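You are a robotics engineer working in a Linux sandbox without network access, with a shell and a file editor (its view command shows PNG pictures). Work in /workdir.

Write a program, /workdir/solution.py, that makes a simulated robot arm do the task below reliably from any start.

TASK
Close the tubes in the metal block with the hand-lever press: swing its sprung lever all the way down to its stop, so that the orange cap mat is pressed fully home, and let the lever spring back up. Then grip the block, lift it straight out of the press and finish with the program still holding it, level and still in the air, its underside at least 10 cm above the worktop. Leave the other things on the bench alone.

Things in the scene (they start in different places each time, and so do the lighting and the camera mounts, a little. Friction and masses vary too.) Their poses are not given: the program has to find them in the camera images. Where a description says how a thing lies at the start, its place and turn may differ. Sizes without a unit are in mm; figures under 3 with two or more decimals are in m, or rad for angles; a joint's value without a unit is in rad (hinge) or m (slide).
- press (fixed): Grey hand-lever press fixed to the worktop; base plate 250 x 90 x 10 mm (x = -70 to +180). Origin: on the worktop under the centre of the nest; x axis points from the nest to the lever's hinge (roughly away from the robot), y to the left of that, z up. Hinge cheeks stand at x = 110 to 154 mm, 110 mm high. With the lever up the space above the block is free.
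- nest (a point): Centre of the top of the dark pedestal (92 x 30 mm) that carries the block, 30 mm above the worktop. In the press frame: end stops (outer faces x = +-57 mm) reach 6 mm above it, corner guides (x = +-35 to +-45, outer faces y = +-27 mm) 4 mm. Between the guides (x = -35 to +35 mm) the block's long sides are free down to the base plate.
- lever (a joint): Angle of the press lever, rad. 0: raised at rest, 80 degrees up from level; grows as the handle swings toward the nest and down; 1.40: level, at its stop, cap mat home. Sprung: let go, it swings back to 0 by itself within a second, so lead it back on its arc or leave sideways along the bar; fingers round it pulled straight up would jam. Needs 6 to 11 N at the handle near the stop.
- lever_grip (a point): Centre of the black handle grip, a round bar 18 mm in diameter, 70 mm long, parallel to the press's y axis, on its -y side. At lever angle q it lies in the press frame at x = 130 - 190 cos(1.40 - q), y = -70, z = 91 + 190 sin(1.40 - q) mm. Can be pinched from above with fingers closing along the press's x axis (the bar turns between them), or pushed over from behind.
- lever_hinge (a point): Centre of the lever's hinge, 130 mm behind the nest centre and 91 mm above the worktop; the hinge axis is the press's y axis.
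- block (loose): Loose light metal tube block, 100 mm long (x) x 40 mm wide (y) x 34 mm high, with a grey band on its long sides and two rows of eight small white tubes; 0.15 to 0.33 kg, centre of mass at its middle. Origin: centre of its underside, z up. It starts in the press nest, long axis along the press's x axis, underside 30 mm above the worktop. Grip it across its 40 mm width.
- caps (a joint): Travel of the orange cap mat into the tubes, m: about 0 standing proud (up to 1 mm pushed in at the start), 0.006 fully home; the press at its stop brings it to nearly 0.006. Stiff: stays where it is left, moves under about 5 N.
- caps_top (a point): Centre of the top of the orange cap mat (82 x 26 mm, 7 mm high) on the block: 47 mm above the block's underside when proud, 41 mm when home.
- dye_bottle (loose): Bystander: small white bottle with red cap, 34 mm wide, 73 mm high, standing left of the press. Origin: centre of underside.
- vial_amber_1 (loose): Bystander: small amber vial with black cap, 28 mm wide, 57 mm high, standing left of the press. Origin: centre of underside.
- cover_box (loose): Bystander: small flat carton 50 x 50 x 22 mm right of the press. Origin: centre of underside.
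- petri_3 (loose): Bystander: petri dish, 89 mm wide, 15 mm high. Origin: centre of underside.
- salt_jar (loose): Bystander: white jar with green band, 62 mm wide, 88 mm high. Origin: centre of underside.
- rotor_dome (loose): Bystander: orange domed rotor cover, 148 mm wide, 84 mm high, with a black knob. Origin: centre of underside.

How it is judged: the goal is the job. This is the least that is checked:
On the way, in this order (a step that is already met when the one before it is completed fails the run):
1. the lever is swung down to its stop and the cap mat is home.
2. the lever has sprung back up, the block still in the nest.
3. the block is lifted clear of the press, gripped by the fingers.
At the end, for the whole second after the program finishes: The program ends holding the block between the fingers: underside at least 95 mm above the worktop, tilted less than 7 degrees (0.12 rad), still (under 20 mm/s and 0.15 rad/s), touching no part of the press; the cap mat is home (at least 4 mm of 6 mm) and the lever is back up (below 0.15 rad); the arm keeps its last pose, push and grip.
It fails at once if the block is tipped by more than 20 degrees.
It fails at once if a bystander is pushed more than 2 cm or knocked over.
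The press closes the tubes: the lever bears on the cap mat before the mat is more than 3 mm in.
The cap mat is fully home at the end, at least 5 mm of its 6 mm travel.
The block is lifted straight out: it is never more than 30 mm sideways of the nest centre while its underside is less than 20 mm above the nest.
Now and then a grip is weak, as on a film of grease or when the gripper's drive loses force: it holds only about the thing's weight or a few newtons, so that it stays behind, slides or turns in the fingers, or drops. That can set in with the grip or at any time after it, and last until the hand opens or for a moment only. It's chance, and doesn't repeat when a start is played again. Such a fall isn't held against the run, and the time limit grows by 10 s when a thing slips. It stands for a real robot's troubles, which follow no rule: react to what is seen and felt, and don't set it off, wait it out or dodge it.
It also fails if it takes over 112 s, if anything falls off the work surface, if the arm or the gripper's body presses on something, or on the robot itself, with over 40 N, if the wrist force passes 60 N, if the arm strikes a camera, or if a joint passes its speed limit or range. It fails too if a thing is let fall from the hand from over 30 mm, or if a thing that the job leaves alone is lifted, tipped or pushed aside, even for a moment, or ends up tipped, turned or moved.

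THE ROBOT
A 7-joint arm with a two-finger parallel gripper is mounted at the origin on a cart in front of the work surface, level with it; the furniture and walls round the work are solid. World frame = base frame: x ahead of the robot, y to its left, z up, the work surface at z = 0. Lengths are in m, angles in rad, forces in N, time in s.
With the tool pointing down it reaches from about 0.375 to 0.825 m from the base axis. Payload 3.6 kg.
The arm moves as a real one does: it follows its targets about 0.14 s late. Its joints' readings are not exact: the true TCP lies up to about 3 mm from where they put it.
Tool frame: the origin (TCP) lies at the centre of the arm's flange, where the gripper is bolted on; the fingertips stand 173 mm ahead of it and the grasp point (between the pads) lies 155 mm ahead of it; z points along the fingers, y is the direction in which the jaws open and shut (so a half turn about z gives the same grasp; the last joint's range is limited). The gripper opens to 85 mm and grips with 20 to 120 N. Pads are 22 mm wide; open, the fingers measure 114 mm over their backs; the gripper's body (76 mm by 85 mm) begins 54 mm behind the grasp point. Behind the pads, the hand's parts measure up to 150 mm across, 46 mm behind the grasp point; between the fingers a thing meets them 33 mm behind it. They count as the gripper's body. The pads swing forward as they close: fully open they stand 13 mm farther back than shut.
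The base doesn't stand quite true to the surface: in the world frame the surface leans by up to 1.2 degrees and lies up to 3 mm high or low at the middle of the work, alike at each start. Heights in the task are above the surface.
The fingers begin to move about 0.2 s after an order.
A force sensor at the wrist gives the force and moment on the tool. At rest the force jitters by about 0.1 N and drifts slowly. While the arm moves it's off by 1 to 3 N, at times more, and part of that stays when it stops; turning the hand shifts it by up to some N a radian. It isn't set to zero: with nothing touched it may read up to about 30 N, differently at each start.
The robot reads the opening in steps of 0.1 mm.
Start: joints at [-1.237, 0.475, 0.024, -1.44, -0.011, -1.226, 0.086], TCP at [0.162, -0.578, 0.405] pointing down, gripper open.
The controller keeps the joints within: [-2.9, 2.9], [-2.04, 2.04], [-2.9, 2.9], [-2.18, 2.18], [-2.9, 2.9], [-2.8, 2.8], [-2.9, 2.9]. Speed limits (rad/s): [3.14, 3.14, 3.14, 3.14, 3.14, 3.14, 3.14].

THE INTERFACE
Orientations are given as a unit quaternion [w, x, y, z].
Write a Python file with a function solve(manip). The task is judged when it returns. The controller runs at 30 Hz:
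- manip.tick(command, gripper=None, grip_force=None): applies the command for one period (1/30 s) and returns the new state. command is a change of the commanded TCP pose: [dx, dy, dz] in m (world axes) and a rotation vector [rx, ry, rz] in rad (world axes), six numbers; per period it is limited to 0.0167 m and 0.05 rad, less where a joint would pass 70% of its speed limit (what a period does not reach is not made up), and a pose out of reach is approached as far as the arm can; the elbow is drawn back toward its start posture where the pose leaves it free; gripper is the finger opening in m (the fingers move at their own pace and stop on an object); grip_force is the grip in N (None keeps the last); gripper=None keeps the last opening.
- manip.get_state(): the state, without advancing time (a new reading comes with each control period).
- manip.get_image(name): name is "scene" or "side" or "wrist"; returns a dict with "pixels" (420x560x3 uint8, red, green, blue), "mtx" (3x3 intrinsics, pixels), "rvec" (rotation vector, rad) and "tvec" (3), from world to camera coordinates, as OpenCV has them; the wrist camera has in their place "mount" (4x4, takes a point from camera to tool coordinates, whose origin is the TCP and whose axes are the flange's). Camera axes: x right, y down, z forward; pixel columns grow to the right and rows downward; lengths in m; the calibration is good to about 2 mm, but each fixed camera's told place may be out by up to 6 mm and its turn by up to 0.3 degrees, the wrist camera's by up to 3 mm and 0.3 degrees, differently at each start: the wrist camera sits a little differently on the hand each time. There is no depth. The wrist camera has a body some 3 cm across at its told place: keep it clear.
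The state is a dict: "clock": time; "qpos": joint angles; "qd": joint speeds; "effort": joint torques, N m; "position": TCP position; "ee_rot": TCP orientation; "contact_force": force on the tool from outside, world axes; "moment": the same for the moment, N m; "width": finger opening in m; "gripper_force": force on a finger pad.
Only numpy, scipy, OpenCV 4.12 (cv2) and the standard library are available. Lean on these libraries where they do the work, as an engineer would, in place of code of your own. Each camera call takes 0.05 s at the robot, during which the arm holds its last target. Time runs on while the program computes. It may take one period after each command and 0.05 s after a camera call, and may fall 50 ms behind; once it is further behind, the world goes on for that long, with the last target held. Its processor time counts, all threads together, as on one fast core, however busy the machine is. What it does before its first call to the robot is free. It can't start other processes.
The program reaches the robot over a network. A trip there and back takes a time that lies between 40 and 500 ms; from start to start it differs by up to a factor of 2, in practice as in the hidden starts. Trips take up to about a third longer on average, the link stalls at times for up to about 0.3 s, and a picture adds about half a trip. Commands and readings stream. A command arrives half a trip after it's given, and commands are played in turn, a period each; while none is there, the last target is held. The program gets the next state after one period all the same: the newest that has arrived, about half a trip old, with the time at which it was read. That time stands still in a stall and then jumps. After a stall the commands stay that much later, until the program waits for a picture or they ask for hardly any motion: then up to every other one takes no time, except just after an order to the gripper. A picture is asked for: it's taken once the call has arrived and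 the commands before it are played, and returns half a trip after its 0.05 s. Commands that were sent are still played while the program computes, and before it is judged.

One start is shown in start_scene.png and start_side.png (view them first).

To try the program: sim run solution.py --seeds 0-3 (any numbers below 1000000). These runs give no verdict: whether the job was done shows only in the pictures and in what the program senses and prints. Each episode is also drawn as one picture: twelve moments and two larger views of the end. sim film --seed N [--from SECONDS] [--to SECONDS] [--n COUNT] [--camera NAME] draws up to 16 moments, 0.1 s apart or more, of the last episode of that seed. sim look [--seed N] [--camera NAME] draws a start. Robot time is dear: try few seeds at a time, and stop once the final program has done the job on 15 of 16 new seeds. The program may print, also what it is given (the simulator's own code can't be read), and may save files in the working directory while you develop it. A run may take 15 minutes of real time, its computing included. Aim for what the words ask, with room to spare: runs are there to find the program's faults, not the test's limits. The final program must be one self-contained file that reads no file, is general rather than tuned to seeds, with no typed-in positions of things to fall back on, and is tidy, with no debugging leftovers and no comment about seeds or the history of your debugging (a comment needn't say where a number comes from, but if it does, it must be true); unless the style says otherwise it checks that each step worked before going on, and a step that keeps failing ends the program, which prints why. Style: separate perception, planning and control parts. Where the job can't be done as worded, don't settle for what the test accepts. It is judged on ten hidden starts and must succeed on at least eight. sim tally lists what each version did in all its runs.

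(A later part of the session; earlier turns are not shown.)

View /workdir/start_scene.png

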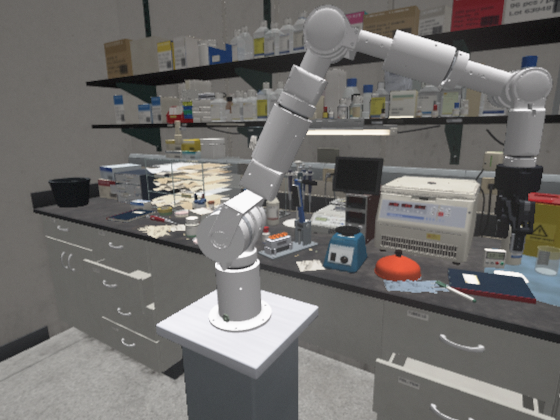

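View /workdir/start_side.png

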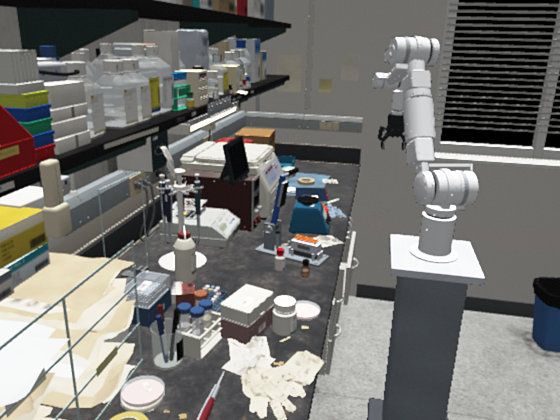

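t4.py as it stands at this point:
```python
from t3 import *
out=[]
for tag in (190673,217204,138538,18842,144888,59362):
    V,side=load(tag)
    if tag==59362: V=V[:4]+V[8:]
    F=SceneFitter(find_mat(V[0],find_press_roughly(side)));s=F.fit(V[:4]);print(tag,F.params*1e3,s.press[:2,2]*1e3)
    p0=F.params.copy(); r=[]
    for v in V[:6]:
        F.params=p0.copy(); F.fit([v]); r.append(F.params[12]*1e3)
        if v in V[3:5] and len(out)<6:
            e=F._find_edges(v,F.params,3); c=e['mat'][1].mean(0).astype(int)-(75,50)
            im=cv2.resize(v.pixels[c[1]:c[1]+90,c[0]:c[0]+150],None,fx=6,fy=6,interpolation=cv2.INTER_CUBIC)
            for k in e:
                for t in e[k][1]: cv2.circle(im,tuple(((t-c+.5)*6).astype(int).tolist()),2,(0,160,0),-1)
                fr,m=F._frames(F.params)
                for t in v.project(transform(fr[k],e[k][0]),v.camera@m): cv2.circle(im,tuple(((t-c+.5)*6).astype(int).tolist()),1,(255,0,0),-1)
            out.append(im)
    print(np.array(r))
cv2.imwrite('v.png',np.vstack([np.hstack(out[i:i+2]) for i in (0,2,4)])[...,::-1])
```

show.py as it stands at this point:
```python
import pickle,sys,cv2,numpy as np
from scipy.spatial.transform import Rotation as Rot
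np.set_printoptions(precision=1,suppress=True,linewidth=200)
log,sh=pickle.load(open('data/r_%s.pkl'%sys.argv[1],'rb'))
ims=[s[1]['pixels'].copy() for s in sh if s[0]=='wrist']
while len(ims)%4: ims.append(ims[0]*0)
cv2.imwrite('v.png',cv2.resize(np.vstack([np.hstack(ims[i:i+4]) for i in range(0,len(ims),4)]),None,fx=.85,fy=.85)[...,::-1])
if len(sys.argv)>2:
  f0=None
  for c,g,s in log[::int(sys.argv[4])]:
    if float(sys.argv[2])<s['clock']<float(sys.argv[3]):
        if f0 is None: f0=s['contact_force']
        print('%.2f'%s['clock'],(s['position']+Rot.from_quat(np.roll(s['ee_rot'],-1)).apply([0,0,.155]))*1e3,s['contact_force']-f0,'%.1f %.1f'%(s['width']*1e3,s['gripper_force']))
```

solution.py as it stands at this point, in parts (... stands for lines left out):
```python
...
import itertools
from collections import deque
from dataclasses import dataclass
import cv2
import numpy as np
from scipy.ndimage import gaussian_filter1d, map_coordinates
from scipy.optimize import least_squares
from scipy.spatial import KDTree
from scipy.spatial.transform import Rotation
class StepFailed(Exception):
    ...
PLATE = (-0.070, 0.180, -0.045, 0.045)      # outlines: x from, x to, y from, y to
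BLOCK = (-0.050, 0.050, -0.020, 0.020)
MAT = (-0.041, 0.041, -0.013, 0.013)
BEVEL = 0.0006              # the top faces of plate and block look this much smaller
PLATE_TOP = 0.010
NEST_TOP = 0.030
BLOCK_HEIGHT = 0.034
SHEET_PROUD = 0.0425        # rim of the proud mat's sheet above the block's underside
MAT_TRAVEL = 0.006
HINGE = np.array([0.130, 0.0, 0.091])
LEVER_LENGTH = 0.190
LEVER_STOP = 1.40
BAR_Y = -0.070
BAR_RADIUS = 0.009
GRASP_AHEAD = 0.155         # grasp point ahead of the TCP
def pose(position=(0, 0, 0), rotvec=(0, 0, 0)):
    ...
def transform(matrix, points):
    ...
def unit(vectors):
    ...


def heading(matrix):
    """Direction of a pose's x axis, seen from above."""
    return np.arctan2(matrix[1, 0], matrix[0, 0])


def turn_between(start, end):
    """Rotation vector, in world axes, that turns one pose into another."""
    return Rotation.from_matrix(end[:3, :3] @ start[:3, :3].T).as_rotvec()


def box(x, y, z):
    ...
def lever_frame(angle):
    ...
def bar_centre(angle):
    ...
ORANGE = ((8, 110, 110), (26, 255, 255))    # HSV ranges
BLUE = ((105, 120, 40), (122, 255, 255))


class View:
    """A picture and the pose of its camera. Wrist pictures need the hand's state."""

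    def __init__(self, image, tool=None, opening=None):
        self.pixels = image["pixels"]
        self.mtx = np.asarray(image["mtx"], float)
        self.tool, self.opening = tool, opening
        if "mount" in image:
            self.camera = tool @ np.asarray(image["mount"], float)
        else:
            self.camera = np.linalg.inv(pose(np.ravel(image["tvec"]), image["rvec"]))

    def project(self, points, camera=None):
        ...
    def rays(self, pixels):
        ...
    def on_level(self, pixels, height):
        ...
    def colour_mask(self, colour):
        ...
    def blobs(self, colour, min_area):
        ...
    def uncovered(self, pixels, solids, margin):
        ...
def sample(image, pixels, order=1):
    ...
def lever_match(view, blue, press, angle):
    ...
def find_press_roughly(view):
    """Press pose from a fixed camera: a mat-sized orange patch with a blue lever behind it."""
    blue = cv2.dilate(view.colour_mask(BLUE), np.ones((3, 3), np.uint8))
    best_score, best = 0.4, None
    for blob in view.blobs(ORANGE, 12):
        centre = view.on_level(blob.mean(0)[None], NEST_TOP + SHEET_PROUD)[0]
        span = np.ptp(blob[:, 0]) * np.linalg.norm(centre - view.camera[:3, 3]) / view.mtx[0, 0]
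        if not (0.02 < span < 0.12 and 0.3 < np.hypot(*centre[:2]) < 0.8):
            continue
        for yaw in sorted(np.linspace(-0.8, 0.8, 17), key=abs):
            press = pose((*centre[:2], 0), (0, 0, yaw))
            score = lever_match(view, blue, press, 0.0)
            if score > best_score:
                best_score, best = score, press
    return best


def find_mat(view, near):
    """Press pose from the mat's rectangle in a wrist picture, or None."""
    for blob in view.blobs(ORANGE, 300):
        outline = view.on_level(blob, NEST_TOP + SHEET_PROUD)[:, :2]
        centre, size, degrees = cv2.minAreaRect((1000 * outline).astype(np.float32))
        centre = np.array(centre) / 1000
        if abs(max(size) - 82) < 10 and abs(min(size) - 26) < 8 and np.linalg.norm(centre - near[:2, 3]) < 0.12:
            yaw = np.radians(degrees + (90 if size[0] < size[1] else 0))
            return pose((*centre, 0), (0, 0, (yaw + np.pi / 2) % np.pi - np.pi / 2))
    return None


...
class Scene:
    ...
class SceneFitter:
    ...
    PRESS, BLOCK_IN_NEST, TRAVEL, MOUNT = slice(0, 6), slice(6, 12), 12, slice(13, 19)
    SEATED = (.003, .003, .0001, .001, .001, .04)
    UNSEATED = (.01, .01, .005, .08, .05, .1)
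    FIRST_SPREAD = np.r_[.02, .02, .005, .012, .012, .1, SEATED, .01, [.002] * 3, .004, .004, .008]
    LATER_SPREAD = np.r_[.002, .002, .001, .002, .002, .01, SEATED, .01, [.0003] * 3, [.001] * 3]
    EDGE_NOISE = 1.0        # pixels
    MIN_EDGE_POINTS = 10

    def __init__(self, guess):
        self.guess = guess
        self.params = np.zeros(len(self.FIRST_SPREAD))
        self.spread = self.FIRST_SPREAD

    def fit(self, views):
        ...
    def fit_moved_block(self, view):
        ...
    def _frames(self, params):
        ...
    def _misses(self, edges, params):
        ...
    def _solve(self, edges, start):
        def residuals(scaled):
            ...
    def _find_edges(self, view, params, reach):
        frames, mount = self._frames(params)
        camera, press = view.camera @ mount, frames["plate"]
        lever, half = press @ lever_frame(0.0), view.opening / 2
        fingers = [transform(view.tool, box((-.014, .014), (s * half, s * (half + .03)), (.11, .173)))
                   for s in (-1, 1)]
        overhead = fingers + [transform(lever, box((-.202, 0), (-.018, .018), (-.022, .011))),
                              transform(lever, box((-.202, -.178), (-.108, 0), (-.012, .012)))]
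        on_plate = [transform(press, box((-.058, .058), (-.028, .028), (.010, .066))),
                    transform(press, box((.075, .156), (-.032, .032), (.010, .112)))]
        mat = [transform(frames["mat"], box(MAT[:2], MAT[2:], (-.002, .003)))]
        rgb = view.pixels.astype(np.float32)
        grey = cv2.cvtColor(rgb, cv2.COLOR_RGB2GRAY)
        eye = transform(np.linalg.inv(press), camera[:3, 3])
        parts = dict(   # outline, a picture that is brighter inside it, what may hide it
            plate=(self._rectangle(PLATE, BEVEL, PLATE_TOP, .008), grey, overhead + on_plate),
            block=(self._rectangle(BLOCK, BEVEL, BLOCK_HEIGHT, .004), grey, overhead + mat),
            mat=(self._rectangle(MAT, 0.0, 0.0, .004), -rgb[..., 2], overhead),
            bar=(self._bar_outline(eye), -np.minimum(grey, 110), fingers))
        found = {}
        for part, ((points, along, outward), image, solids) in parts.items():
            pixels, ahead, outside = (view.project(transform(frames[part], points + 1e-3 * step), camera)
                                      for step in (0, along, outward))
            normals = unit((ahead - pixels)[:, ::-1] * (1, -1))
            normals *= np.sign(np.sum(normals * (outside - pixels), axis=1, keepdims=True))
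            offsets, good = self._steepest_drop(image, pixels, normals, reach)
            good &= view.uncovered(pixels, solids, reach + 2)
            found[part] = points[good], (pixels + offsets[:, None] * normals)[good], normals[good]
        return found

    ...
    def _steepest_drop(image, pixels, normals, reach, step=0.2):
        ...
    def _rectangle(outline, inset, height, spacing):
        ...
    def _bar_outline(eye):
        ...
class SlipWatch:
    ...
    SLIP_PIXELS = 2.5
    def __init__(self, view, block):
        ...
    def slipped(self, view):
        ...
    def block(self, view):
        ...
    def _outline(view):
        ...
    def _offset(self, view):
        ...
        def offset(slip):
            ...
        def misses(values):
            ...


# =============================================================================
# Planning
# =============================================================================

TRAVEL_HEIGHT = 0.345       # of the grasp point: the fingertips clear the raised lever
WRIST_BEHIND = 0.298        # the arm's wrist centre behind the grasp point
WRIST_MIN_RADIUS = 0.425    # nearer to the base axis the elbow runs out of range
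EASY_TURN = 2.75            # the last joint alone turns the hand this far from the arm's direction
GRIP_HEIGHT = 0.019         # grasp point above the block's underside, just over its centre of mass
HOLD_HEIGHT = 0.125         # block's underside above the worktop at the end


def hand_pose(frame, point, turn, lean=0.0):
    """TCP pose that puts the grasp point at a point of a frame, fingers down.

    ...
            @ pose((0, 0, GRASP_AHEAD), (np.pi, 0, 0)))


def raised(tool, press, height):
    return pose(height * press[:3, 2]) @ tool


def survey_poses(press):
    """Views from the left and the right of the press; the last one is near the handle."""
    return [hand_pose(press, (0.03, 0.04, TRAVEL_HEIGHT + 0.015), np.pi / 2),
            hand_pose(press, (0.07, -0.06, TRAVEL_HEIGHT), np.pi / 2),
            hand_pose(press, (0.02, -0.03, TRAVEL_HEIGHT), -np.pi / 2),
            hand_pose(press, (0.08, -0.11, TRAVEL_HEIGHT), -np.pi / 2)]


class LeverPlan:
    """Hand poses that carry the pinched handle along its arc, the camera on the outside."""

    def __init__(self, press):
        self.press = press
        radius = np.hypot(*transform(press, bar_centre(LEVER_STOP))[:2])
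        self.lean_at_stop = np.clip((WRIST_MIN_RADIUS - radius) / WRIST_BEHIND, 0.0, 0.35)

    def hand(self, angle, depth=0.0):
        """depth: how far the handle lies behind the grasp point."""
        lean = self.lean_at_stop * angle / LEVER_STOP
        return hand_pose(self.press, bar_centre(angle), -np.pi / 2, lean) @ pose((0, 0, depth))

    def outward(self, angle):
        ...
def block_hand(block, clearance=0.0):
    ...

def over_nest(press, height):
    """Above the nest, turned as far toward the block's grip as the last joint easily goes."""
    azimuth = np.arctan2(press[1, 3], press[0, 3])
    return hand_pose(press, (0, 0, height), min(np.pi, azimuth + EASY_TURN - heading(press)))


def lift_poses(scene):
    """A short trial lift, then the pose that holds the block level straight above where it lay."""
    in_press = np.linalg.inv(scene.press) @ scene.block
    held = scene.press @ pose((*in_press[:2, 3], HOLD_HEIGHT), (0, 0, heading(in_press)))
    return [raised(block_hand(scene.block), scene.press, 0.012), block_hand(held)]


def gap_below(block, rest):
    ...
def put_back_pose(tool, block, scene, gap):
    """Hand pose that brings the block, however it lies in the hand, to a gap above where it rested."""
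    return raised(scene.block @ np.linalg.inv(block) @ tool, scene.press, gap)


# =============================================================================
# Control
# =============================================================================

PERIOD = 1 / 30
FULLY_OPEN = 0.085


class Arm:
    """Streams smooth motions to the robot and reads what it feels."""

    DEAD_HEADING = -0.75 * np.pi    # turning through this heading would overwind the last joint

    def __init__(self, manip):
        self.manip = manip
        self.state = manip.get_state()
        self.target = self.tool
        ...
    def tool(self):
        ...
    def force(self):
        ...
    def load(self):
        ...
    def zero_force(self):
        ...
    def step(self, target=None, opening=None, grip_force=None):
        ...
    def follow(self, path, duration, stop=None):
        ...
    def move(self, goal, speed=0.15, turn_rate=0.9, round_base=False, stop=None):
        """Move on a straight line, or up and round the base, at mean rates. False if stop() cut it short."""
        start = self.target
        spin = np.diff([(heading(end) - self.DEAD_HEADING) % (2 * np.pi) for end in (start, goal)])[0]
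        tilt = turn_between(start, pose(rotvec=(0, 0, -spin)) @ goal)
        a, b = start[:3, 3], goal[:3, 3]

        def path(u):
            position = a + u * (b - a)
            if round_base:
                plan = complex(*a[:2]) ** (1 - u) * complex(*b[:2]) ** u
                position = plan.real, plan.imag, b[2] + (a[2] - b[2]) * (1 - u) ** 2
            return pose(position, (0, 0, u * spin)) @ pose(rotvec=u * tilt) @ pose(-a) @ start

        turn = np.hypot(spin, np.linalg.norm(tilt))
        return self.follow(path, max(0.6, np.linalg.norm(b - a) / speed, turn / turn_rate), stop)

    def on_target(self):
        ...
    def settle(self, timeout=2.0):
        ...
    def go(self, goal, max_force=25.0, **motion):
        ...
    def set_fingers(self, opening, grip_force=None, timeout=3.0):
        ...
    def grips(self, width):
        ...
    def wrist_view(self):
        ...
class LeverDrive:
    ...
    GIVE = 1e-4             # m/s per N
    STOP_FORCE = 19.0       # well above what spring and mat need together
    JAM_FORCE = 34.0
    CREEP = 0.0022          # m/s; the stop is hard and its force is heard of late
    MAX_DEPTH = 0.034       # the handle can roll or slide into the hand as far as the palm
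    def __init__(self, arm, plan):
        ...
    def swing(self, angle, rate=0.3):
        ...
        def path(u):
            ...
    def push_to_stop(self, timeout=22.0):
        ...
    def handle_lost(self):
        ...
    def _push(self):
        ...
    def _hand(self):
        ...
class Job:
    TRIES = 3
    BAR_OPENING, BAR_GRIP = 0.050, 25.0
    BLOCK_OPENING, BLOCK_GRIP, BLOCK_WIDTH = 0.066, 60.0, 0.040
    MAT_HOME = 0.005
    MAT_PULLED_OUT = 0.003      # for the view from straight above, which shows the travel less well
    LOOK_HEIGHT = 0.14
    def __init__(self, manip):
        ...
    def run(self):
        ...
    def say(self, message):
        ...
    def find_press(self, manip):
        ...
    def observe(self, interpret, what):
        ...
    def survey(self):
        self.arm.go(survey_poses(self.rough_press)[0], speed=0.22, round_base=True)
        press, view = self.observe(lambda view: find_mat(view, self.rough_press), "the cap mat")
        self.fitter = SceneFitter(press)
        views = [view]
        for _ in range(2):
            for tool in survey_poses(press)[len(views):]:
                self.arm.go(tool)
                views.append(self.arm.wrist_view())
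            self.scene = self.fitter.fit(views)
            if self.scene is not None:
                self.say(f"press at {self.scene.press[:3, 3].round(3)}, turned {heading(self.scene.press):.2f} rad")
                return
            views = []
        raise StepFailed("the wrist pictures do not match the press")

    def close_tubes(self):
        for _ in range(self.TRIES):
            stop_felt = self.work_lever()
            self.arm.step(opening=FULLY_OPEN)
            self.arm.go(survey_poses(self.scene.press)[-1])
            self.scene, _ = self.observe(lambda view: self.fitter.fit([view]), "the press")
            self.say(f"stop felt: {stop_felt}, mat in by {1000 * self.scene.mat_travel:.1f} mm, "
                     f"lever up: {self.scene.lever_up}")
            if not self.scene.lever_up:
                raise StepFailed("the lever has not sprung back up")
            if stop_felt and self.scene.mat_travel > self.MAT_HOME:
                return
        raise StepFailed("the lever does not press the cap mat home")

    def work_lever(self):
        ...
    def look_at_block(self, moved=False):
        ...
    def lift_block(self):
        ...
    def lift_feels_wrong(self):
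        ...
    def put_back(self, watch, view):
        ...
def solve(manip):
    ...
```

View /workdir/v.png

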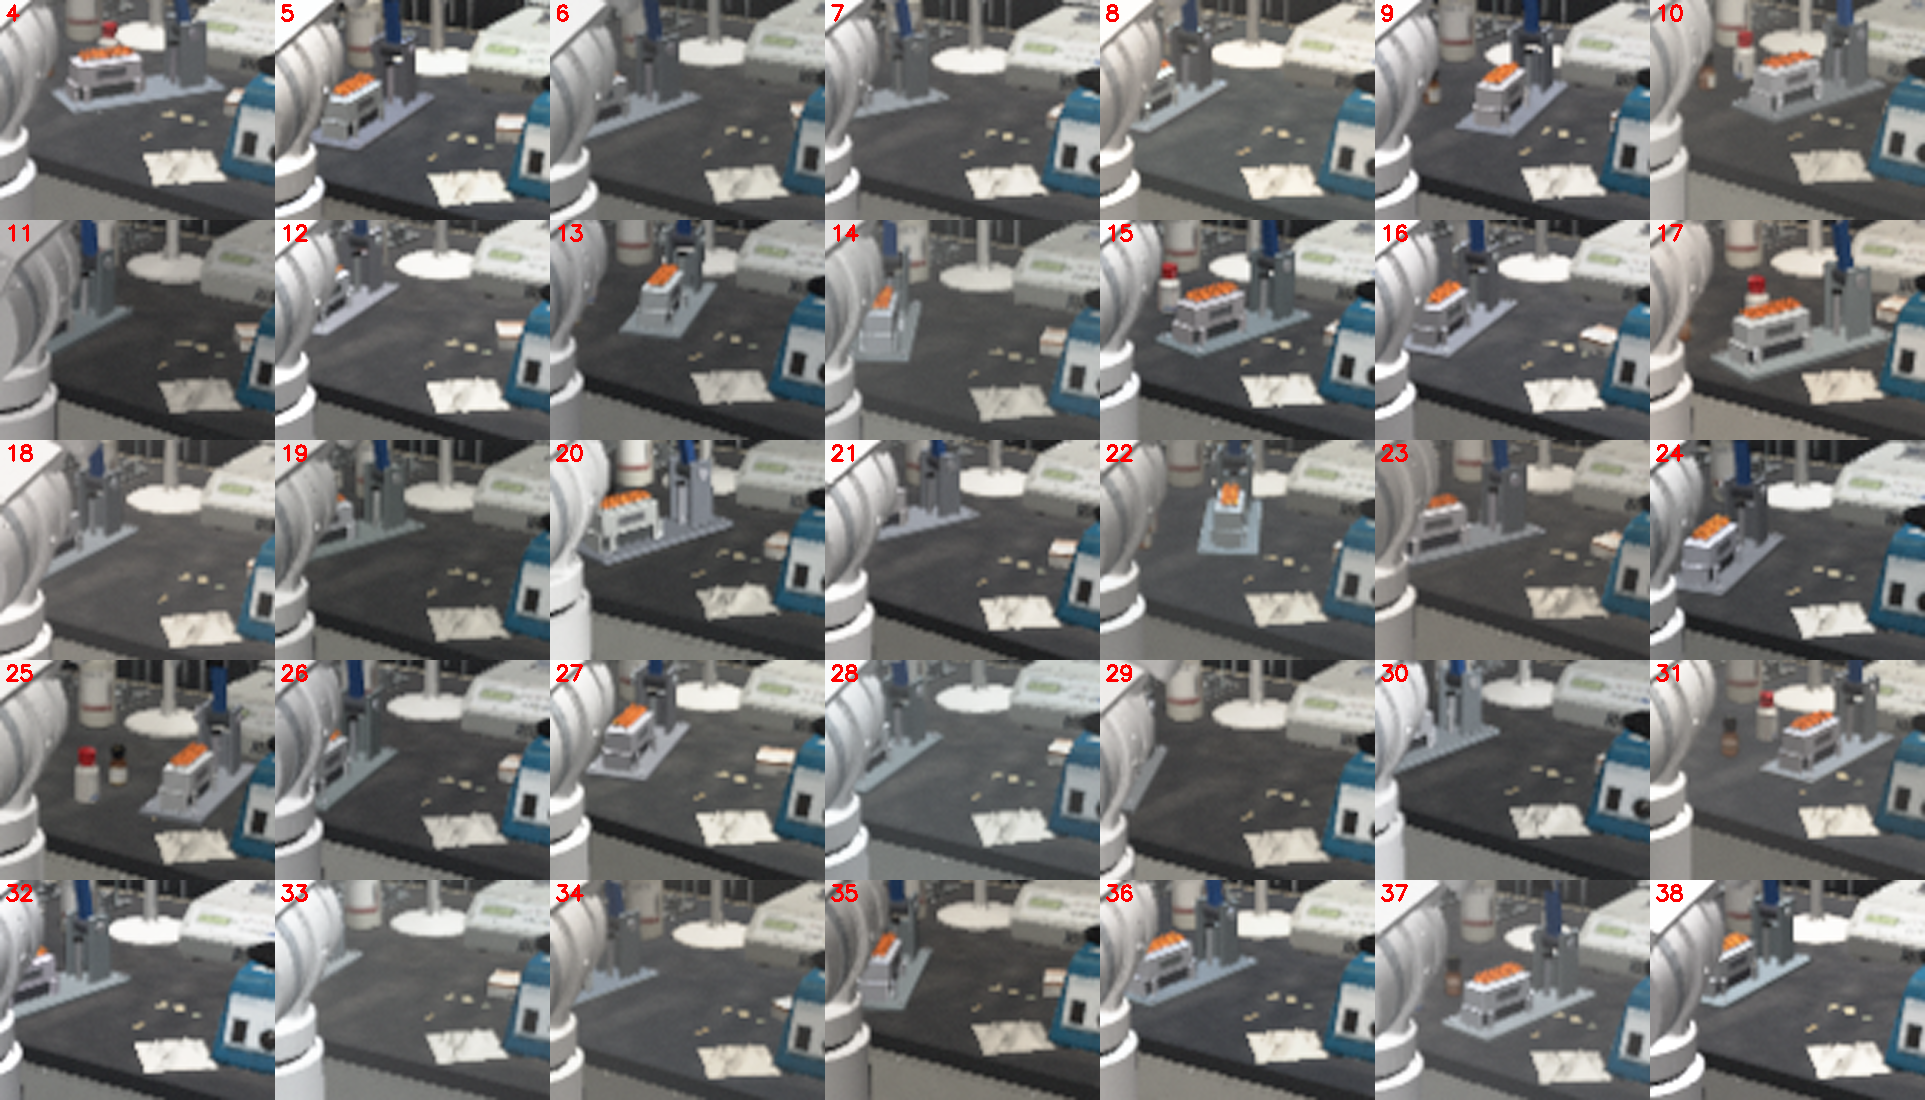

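```bash
cd /workdir; python3 - <<'E'
s=open('solution.py').read()
def rep(a,b):
    global s
    assert s.count(a)==1,a
    s=s.replace(a,b)
def cut(a,b,new):
    global s
    i=s.index(a); j=s.index(b,i); s=s[:i]+new+s[j:]
rep('''        mat = [transform(frames["mat"], box(MAT[:2], MAT[2:], (-.002, .003)))]\n''','')
rep("overhead + mat)","overhead)")
rep("np.linspace(-0.8, 0.8, 17)","np.linspace(-0.7, 0.7, 15)")
rep('''def turn_between''','''def wrap(angle):
    return (angle + np.pi) % (2 * np.pi) - np.pi


def winding(tool):
    """Roughly how far the last joint is from the middle of its range, for a hand pointing down."""
    return wrap(heading(tool) - np.arctan2(tool[1, 3], tool[0, 3]) - 0.11)


def turn_between''')
rep("(yaw + np.pi / 2) % np.pi - np.pi / 2","wrap(2 * yaw) / 2")
cut("EASY_TURN = ","GRIP_HEIGHT =","EASY_WINDING = 2.65         # leaves the last joint short of its limit\n")
cut("def survey_poses","class LeverPlan",'''def survey_poses(press):
    """Two views from the right of the press, a slanting one of the mat from the left, one of the handle.

    All are askew: edges that run along the pixel rows are found less exactly.
    """
    return [hand_pose(press, (0.04, -0.08, TRAVEL_HEIGHT + 0.015), -1.2),
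            hand_pose(press, (0.00, -0.03, TRAVEL_HEIGHT), -1.2),
            hand_pose(press, (0.04, 0.10, TRAVEL_HEIGHT), 1.75),
            hand_pose(press, (0.09, -0.05, TRAVEL_HEIGHT), 1.75)]


''')
cut('''    """Hand poses that carry''',"    def hand(",'''    """Hand poses that carry the pinched handle along its arc.

    The hand leans away from the robot on the way down, as far as the arm's reach asks for.
    """

    def __init__(self, press):
        self.press = press
        for lean in np.linspace(0.0, 0.45, 19):
            self.lean_at_stop = lean
            wrist = transform(self.hand(LEVER_STOP), (0, 0, -WRIST_BEHIND))
            if np.hypot(*wrist[:2]) > WRIST_MIN_RADIUS:
                break

''')
rep("WRIST_BEHIND = 0.298        # the arm's wrist centre behind the grasp point","WRIST_BEHIND = 0.143        # the arm's wrist centre behind the TCP")
rep("bar_centre(angle), -np.pi / 2, lean)","bar_centre(angle), np.pi / 2, lean)")
cut("    azimuth = np.arctan2(press","def lift_poses",'''    needed = winding(hand_pose(press, (0, 0, height), np.pi))
    return hand_pose(press, (0, 0, height), np.pi + np.clip(needed, -EASY_WINDING, EASY_WINDING) - needed)


''')
cut("    DEAD_HEADING =","    def __init__","")
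cut("        spin = np.diff","        def path",'''        a, b = start[:3, 3], goal[:3, 3]
        spin = wrap(heading(goal) - heading(start))
        if abs(spin) > 1.0:     # a large turn goes the way round that the last joint's range allows
            spin = winding(goal) - winding(start) + np.angle(complex(*b[:2]) / complex(*a[:2]))
        tilt = turn_between(start, pose(rotvec=(0, 0, -spin)) @ goal)

''')
rep('''            self.arm.go(survey_poses(self.scene.press)[-1])
            self.scene, _ = self.observe(lambda view: self.fitter.fit([view]), "the press")
''','''            self.measure(survey_poses(self.scene.press)[:1:-1])
''')
cut("        views = [view]\n","    def close_tubes",'''        self.measure(survey_poses(press), taken=[view])
        self.say(f"press at {self.scene.press[:3, 3].round(3)}, turned {heading(self.scene.press):.2f} rad")

    def measure(self, poses, taken=()):
        """Fit the scene to a picture from each pose; the first ones may be taken already."""
        for views in (list(taken), []):
            for tool in poses[len(views):]:
                self.arm.go(tool)
                views.append(self.arm.wrist_view())
            self.scene = self.fitter.fit(views)
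            if self.scene is not None:
                return
        raise StepFailed("the wrist pictures do not match the press")

''')
rep('''            self.measure(survey_poses(self.scene.press)[:1:-1])
''','''            mat_view, handle_view = survey_poses(self.scene.press)[2:]
            self.measure([handle_view, mat_view])
''')
open('solution.py','w').write(s)
E
python3 t4.py | grep '^\['; cat solution.py rec_tail.py > dev.py; sim run dev.py --seeds 4,7,22,33
```

```text
[0.4 0.7 0.  0.7 6.  5.7]
[ 1.3 -0.8  1.3  1.6  6.5  4.4]
[ 0.3  0.3 -0.2  0.4  5.8  5.7]
[0.3 0.5 1.2 1.2 6.2 5.4]
[ 0.3 -0.4 -0.5  0.5  5.7  5.7]
[0.2 0.  0.2 0.9 5.8 5. ]
seed 4: stopped at 41.64 s: the force at the wrist passed 60 N (41.64 s, 0.07 s of it while the program computed)
  peaks (forces smoothed over 0.04 s; joint_speed as a share of its limit): {'wrist_N': 60.04, 'joint_speed': 0.39}
  printed:
    [ 17.9 s] press at [ 0.534  0.2   -0.005], turned -0.58 rad
seed 7: ran (66.47 s, 0.13 s of it while the program computed)
  peaks (forces smoothed over 0.04 s; joint_speed as a share of its limit): {'wrist_N': 58.19, 'joint_speed': 0.41}
  printed:
    [ 17.7 s] press at [ 0.487  0.337 -0.002], turned -0.47 rad
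    [ 50.0 s] stop felt: True, mat in by 6.2 mm, lever up: True
    [ 64.9 s] done: holding the block above the press
    rec 64933 qmax [1.241 0.693 0.459 1.886 0.259 1.605 2.347]
seed 22: ran (71.2 s, 0.12 s of it while the program computed)
  peaks (forces smoothed over 0.04 s; joint_speed as a share of its limit): {'wrist_N': 21.23, 'joint_speed': 0.4}
  printed:
    [ 18.4 s] press at [ 0.563  0.179 -0.005], turned 0.50 rad
    [ 48.1 s] stop felt: True, mat in by 5.8 mm, lever up: True
    [ 69.5 s] done: holding the block above the press
    rec 401393 qmax [1.241 0.75  0.433 1.733 0.214 1.622 2.865]
seed 33: ran (60.0 s, 0.12 s of it while the program computed)
  peaks (forces smoothed over 0.04 s; joint_speed as a share of its limit): {'wrist_N': 25.92, 'joint_speed': 0.44}
  printed:
    [ 18.2 s] press at [ 0.441  0.329 -0.003], turned 0.09 rad
    [ 44.0 s] stop felt: True, mat in by 6.6 mm, lever up: True
    [ 58.4 s] done: holding the block above the press
    rec 135646 qmax [1.241 0.643 0.404 1.971 0.179 1.52  2.544]
seed 4 drawn, picture: /workdir/pics/film_17_4.png
seed 7 drawn, picture: /workdir/pics/film_17_7.png
seed 22 drawn, picture: /workdir/pics/film_17_22.png
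seed 33 drawn, picture: /workdir/pics/film_17_33.png
4 run
```

```bash
cd /workdir; python3 show.py 64933 20.5 38.5 12; python3 show.py 64933 20.5 46 3 | awk '$1>38.5'; echo; python3 show.py 401393 20.5 44 15;  sim film --seed 4 --from 37.5 --to 41.6 --n 8 --camera wrist; ls -t data | head -5
```

```text
20.58 [548.1 227.9 275.1] [0. 0. 0.] 50.0 0.0
20.98 [548.1 227.9 274.9] [ 0.1 -0.   0.2] 50.0 0.0
21.38 [547.3 228.3 274.9] [-6.  -1.   6.7] 17.1 30.1
21.75 [547.3 228.3 274.9] [-4.9 -0.3  5.6] 17.1 29.9
22.17 [547.1 228.4 274.8] [-3.6 -1.3 11.9] 17.1 30.6
22.57 [543.  230.5 273.9] [-0.4 -0.9 17.8] 17.1 31.2
22.98 [528.6 237.8 269.7] [-0.6 -1.2 15.6] 17.1 31.5
23.34 [509.7 247.6 261.6] [ 0.1 -0.7 11.1] 17.1 31.9
23.79 [483.4 260.9 245.2] [-0.1 -1.2  8.4] 17.1 32.8
24.18 [460.8 272.4 225. ] [ 0.7 -1.7  8.5] 17.1 33.9
24.59 [441.9 281.9 201.7] [ 0.2 -0.6  7.3] 17.1 35.0
24.98 [426.2 289.6 175.1] [ 0.2 -0.8  7.5] 17.1 36.2
25.39 [414.4 295.4 146.2] [-1.6 -3.1  8.1] 17.1 37.4
25.78 [408.  298.4 122.8] [-3.6 -3.4  8. ] 17.1 38.4
26.18 [405.  299.7 105.7] [-4.5 -4.5  7.4] 17.1 39.1
26.58 [404.  300.1  98. ] [-4.9 -4.9  8. ] 17.1 39.4
26.98 [403.9 300.1  96.9] [-4.7 -4.8  7.9] 17.1 39.4
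27.35 [403.8 300.2  96. ] [-4.3 -4.2  8. ] 17.1 39.5
27.76 [403.7 300.2  95.1] [-4.3 -4.4  7.9] 17.1 39.5
28.19 [403.7 300.2  94.1] [-5.1 -4.5  8.6] 17.1 39.6
28.54 [403.6 300.3  93.4] [-5.  -4.3  8.5] 17.1 39.6
28.98 [403.5 300.3  92.3] [-5.5 -4.6  8.3] 17.1 39.6
29.30 [403.5 300.3  91.6] [-5.7 -4.5  8. ] 17.1 39.7
29.71 [403.4 300.3  90.9] [-6.9 -5.3 10.3] 17.1 39.9
30.18 [403.3 300.4  89.9] [-6.8 -5.1 10.9] 17.1 40.0
30.57 [403.3 300.4  89. ] [-6.4 -5.1 10.5] 17.1 40.0
30.97 [403.2 300.4  88.2] [-6.9 -5.3 10.8] 17.1 40.0
31.38 [403.2 300.4  87.3] [-6.5 -5.2 11.1] 17.1 40.1
31.77 [403.1 300.4  86.6] [-6.2 -5.2 10.7] 17.1 40.1
32.18 [403.1 300.4  85.7] [-6.3 -5.1 10.6] 17.1 40.1
32.58 [403.  300.5  84.9] [-6.5 -5.4 10.8] 17.1 40.1
32.99 [403.  300.5  84. ] [-5.9 -5.2 10.8] 17.1 40.2
33.39 [403.  300.5  83.1] [-5.5 -5.6 10.5] 17.1 40.2
33.77 [402.9 300.5  82.4] [-6.  -5.4 11. ] 17.1 40.2
34.12 [402.9 300.5  81.7] [-6.  -5.7 10.8] 17.1 40.3
34.56 [402.9 300.5  80.8] [-6.1 -5.6 11. ] 17.1 40.3
34.96 [402.9 300.5  79.9] [-6.1 -5.8 10.9] 17.1 40.3
35.38 [402.8 300.5  79.2] [-5.9 -5.7 10.8] 17.1 40.4
35.79 [402.8 300.5  78.3] [-5.9 -5.9 12.4] 17.1 40.6
36.18 [402.8 300.5  78.2] [-8.6 -7.5 19.8] 17.1 41.2
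36.58 [402.8 300.5  78.1] [-9.2 -7.3 22.1] 17.1 41.5
36.92 [402.8 300.5  78.1] [-8.7 -7.3 21.6] 17.1 41.4
37.38 [402.8 300.5  78.2] [-7.4 -6.4 18.9] 17.1 41.2
37.78 [402.9 300.4  84.6] [ 2.1 -0.9  4.2] 17.1 39.9
38.14 [404.4 299.9 101.4] [ 1.7 -0.7 -0.3] 17.1 39.9
38.58 [410.  297.5 127.9] [ 4.  -4.5 -1.1] 17.1 41.1
38.68 [412.3 296.4 135.3] [ 4.6 -3.8 -0.9] 17.1 41.3
38.75 [413.9 295.6 139.9] [ 5.  -3.8 -0.5] 17.1 41.6
38.89 [417.8 293.8 149.8] [ 4.9 -3.  -1.1] 17.1 42.0
38.99 [420.9 292.3 156.9] [ 3.8 -4.2 -3.8] 17.1 42.2
39.09 [424.4 290.5 163.9] [ 5.3 -3.  -3. ] 17.1 42.5
39.19 [428.4 288.6 171. ] [ 4.2 -3.  -3.4] 17.1 42.8
39.20 [428.7 288.5 171.6] [ 4.2 -3.3 -3.4] 17.1 42.9
39.30 [433.  286.3 178.5] [ 5.  -2.5 -5. ] 17.1 42.9
39.49 [442.3 281.7 191.5] [ 7.7 -2.  -7.6] 17.1 41.6
39.58 [446.8 279.4 196.8] [ 8.  -2.1 -8.4] 17.1 40.0
39.67 [452.3 276.6 203. ] [ 10.   -1.7 -10. ] 17.1 37.1
39.78 [458.6 273.4 209.3] [ 11.8  -1.9 -12.1] 17.1 33.2
39.81 [460.1 272.6 210.7] [ 13.   -1.6 -13.4] 17.1 32.1
39.91 [466.6 269.3 216.4] [ 16.4  -0.4 -19.1] 17.1 29.8
40.07 [477.6 263.7 225.1] [ 29.9   1.5 -36.4] 17.0 28.0
40.17 [483.3 260.8 229. ] [ 31.    3.6 -42.8] 16.9 29.1
40.20 [485.  259.9 230.1] [ 31.    3.3 -44. ] 16.7 29.5
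40.30 [489.6 257.6 233. ] [ 29.9   1.5 -47.8] 16.6 30.2
40.49 [499.  252.7 238.1] [ 28.4   2.2 -51.3] 16.3 31.3
40.57 [501.6 251.4 239.4] [ 27.2   1.8 -50.7] 16.3 31.8
40.67 [502.7 250.9 239.9] [ 24.9   1.7 -48.4] 16.2 31.5
40.77 [503.1 250.7 240. ] [ 23.8   1.7 -46. ] 16.2 31.3
40.89 [503.3 250.6 240. ] [ 22.    1.1 -43.2] 16.2 30.8
40.99 [503.4 250.5 240. ] [ 20.9   0.8 -40.8] 16.2 30.2
41.05 [503.5 250.5 240. ] [ 20.2   0.7 -39.6] 16.2 29.9
41.15 [503.7 250.4 240. ] [ 19.1   0.4 -37.2] 16.2 29.3
41.28 [503.8 250.4 240. ] [ 17.5   0.  -34.6] 16.2 28.8
41.36 [503.9 250.3 240.1] [ 16.5   0.1 -33.1] 16.2 28.5
41.48 [504.1 250.2 240.1] [ 15.7  -0.3 -30.4] 16.2 28.2
41.56 [504.2 250.2 240.1] [ 14.4  -0.4 -28.7] 16.2 28.0
41.69 [504.4 250.1 240.1] [ 13.1  -0.2 -26.1] 16.1 27.6
41.78 [504.5 250.1 240.1] [ 12.1  -0.6 -24.9] 16.1 27.3
41.88 [504.7 250.  240.1] [ 11.3  -0.8 -22.5] 16.1 27.0
41.97 [504.8 249.9 240.1] [ 10.4  -1.2 -20.8] 16.1 26.8
42.02 [504.9 249.9 240.1] [  9.5  -1.7 -19.8] 16.1 26.6
42.02 [504.9 249.9 240.1] [  9.5  -1.7 -19.8] 16.1 26.6
42.29 [505.3 249.7 240.2] [  7.   -2.6 -15.2] 16.1 25.8
42.39 [505.4 249.7 240.2] [  6.4  -2.8 -13.9] 16.1 25.6
42.49 [505.5 249.7 240.2] [  5.7  -2.9 -13.2] 16.1 25.5
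42.58 [505.5 249.7 240.2] [  5.6  -3.2 -12.3] 16.1 25.4
42.68 [505.6 249.6 240.2] [  4.5  -3.2 -10.9] 16.1 25.2
42.79 [506.  249.4 240.2] [ 2.6 -1.  -5.9] 15.9 24.2
42.89 [508.1 248.3 241.1] [ 1.2 -2.  -3.5] 15.9 23.7
42.99 [512.5 246.  242.8] [ 1.2 -1.2 -1.4] 15.7 23.1
43.05 [515.8 244.3 244. ] [ 0.6 -0.6  0.2] 15.5 22.7
43.18 [524.8 239.7 246.7] [ 1.5 -1.2  2. ] 15.1 21.5
43.27 [531.2 236.4 248.4] [ 0.3 -1.6  2.8] 14.7 20.7
43.36 [536.1 233.8 249.4] [-0.1 -1.   3.5] 14.6 20.7
43.36 [536.1 233.8 249.4] [-0.1 -1.   3.5] 14.6 20.7
43.36 [536.1 233.8 249.4] [-0.1 -1.   3.5] 14.6 20.7
43.68 [543.1 230.5 250.3] [ 0.9 -0.9 -0.2] 19.2 0.7
43.79 [543.3 231.6 250. ] [0.6 0.5 0.3] 35.2 0.0
43.87 [542.6 232.6 250. ] [-0.2 -0.3  0. ] 46.4 0.0
43.97 [541.4 234.6 250. ] [ 0.3 -0.2 -0.5] 50.0 0.0
44.08 [542.  233.3 250. ] [ 0.1 -0.3  0.2] 50.0 0.0
44.17 [542.5 232.2 250. ] [ 0.5  0.1 -0.3] 50.0 0.0
44.29 [543.  231.2 249.9] [ 0.5 -0.3 -0.1] 50.0 0.0
44.39 [543.3 230.8 249.9] [ 0.5 -0.1  0.1] 50.0 0.0
44.48 [543.4 230.6 249.9] [0.4 0.2 0.2] 50.0 0.0
44.52 [543.5 230.6 249.9] [ 0.3 -0.1  0.3] 50.0 0.0
44.67 [542.3 229.7 252.4] [-0.1 -0.1 -0.7] 50.0 0.0
44.78 [543.3 229.6 260.7] [ 0.3  0.5 -0.8] 50.0 0.0
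44.86 [544.1 229.5 268.1] [0.1 0.5 0.1] 50.0 0.0
44.96 [545.  229.3 279.1] [-0.6  0.1 -0.7] 50.0 0.0
45.09 [546.2 228.8 294.8] [-0.2  0.4 -0.6] 50.0 0.0
45.13 [546.6 228.6 299.7] [ 0.5  0.1 -0.2] 50.0 0.0
45.28 [547.8 228.  316. ] [ 0.3 -0.2  0.4] 50.0 0.0
45.39 [548.4 227.7 325.4] [-0.2 -0.1  0.7] 50.0 0.0
45.49 [548.8 227.4 331.3] [ 0.1 -0.3 -0.1] 50.0 0.0
45.58 [549.  227.3 333.8] [-0.1 -0.7 -0.1] 50.0 0.0
45.68 [548.9 227.3 334.5] [ 0.2 -0.4 -0.2] 50.0 0.0
45.79 [548.9 227.3 334.7] [ 0.4  0.1 -0.3] 50.0 0.0
45.87 [549.  227.3 334.7] [ 0.3 -0.  -0.4] 50.0 0.0
45.98 [549.  227.3 334.8] [ 0.2  0.1 -0.2] 50.0 0.0

20.54 [693.8 163.  329.9] [0. 0. 0.] 50.0 0.0
21.03 [694.3 161.5 329.9] [ 0.2  0.1 -0.2] 50.0 0.0
21.52 [694.  161.  311.3] [-0.4 -0.1 -0.2] 50.0 0.0
21.92 [692.6 161.6 279.6] [ 0.5 -0.2  0. ] 50.0 0.0
22.52 [692.3 162.1 269.9] [-0.2  0.2  0.1] 50.0 0.0
23.04 [691.  161.5 269.9] [-6.3 -2.7  4. ] 18.0 3.3
23.53 [691.  161.5 270. ] [-5.  -1.5  5.6] 17.1 30.2
24.03 [691.  161.5 269.9] [-4.7 -1.6  6.6] 17.1 30.3
24.52 [687.1 159.3 269. ] [-0.7  0.9 18.9] 17.1 31.6
25.01 [671.  150.7 264.2] [ 0.6 -0.4 15.4] 17.1 31.7
25.48 [645.8 137.2 252.5] [1.9 0.1 9.4] 17.1 32.2
26.02 [614.4 120.4 230.4] [4.6 0.4 2.9] 17.1 32.4
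26.51 [587.  105.9 202.8] [4.8 1.  4. ] 17.1 30.9
27.03 [566.7  95.3 168.8] [7.1 0.9 3.7] 17.1 30.5
27.49 [555.8  89.7 139.8] [4.7 0.1 6.5] 17.1 30.3
27.93 [550.6  87.1 115.6] [ 3.3 -0.3  7.5] 17.1 31.3
28.52 [548.4  86.   97.3] [ 0.7 -0.5  8.2] 17.1 32.0
29.03 [548.3  86.   95.3] [ 0.1 -0.2 10.1] 17.1 32.3
29.52 [548.2  85.9  94.2] [ 0.  -0.8 10.1] 17.1 32.3
29.96 [548.2  85.9  93.2] [-0.3 -0.8 10.1] 17.1 32.4
30.54 [548.1  85.9  92. ] [-0.  -0.7 10. ] 17.1 32.4
31.04 [548.   85.8  90.9] [-0.3 -0.5 10.2] 17.1 32.5
31.53 [548.   85.8  89.8] [-0.2 -0.4 10.4] 17.1 32.5
32.02 [547.9  85.8  88.8] [-0.7 -0.8 10.4] 17.1 32.6
32.51 [547.9  85.8  87.7] [-0.6 -1.  10.3] 17.1 32.6
32.98 [547.8  85.8  86.6] [-0.7 -1.  10.6] 17.1 32.6
33.52 [547.8  85.8  85.5] [-0.7 -1.  10.4] 17.1 32.7
34.02 [547.8  85.8  84.4] [-0.9 -0.8 10.5] 17.1 32.7
34.45 [547.7  85.8  83.6] [-0.7 -0.4 10.8] 17.1 32.8
35.02 [547.7  85.7  83. ] [-1.4 -0.3 16.2] 17.1 33.4
35.51 [547.7  85.7  82.9] [-1.1 -0.5 20.6] 17.1 33.8
35.98 [547.7  85.7  82.9] [-1.  -0.3 21. ] 17.1 33.8
36.52 [547.7  85.7  82.9] [-1.  -0.4 20.6] 17.1 33.8
36.98 [547.9  85.8  91.3] [8.1 1.  3.7] 17.1 32.1
37.49 [550.6  87.1 114.6] [ 8.3  1.3 -0.3] 17.1 32.6
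38.03 [560.6  92.2 150.1] [ 3.1 -0.8  0.2] 17.1 33.9
38.49 [579.2 101.8 185.5] [-3.3 -1.1  2.2] 17.1 35.7
38.94 [603.8 114.9 214.6] [ 1.7 -1.1 -3.1] 17.1 36.8
39.53 [637.6 133.1 240.3] [ 3.4 -2.5 -7.7] 17.1 37.2
40.03 [662.4 146.4 253.6] [ 0.2 -2.9 -3.8] 17.1 36.3
40.44 [678.1 154.7 259.3] [-2.3 -3.1  5.4] 17.1 36.5
41.02 [685.5 158.8 260.6] [-2.  -2.4  5.2] 17.1 36.9
41.53 [685.6 161.2 259.9] [ 0.1  0.3 -0. ] 50.0 0.0
42.02 [684.4 158.4 264.1] [-0.2 -0.4 -0. ] 50.0 0.0
42.53 [692.4 160.9 316.4] [0.  0.8 0.7] 50.0 0.0
42.92 [693.9 161.5 330.2] [-0.2  0.1  0.2] 50.0 0.0
43.48 [694.1 161.5 329.8] [ 0.1 -0.2  0.1] 50.0 0.0
picture: /workdir/pics/part_0_4.png
r_64933.pkl
r_401393.pkl
r_135646.pkl
r_190673.pkl
r_138538.pkl
```

View /workdir/pics/part_0_4.png

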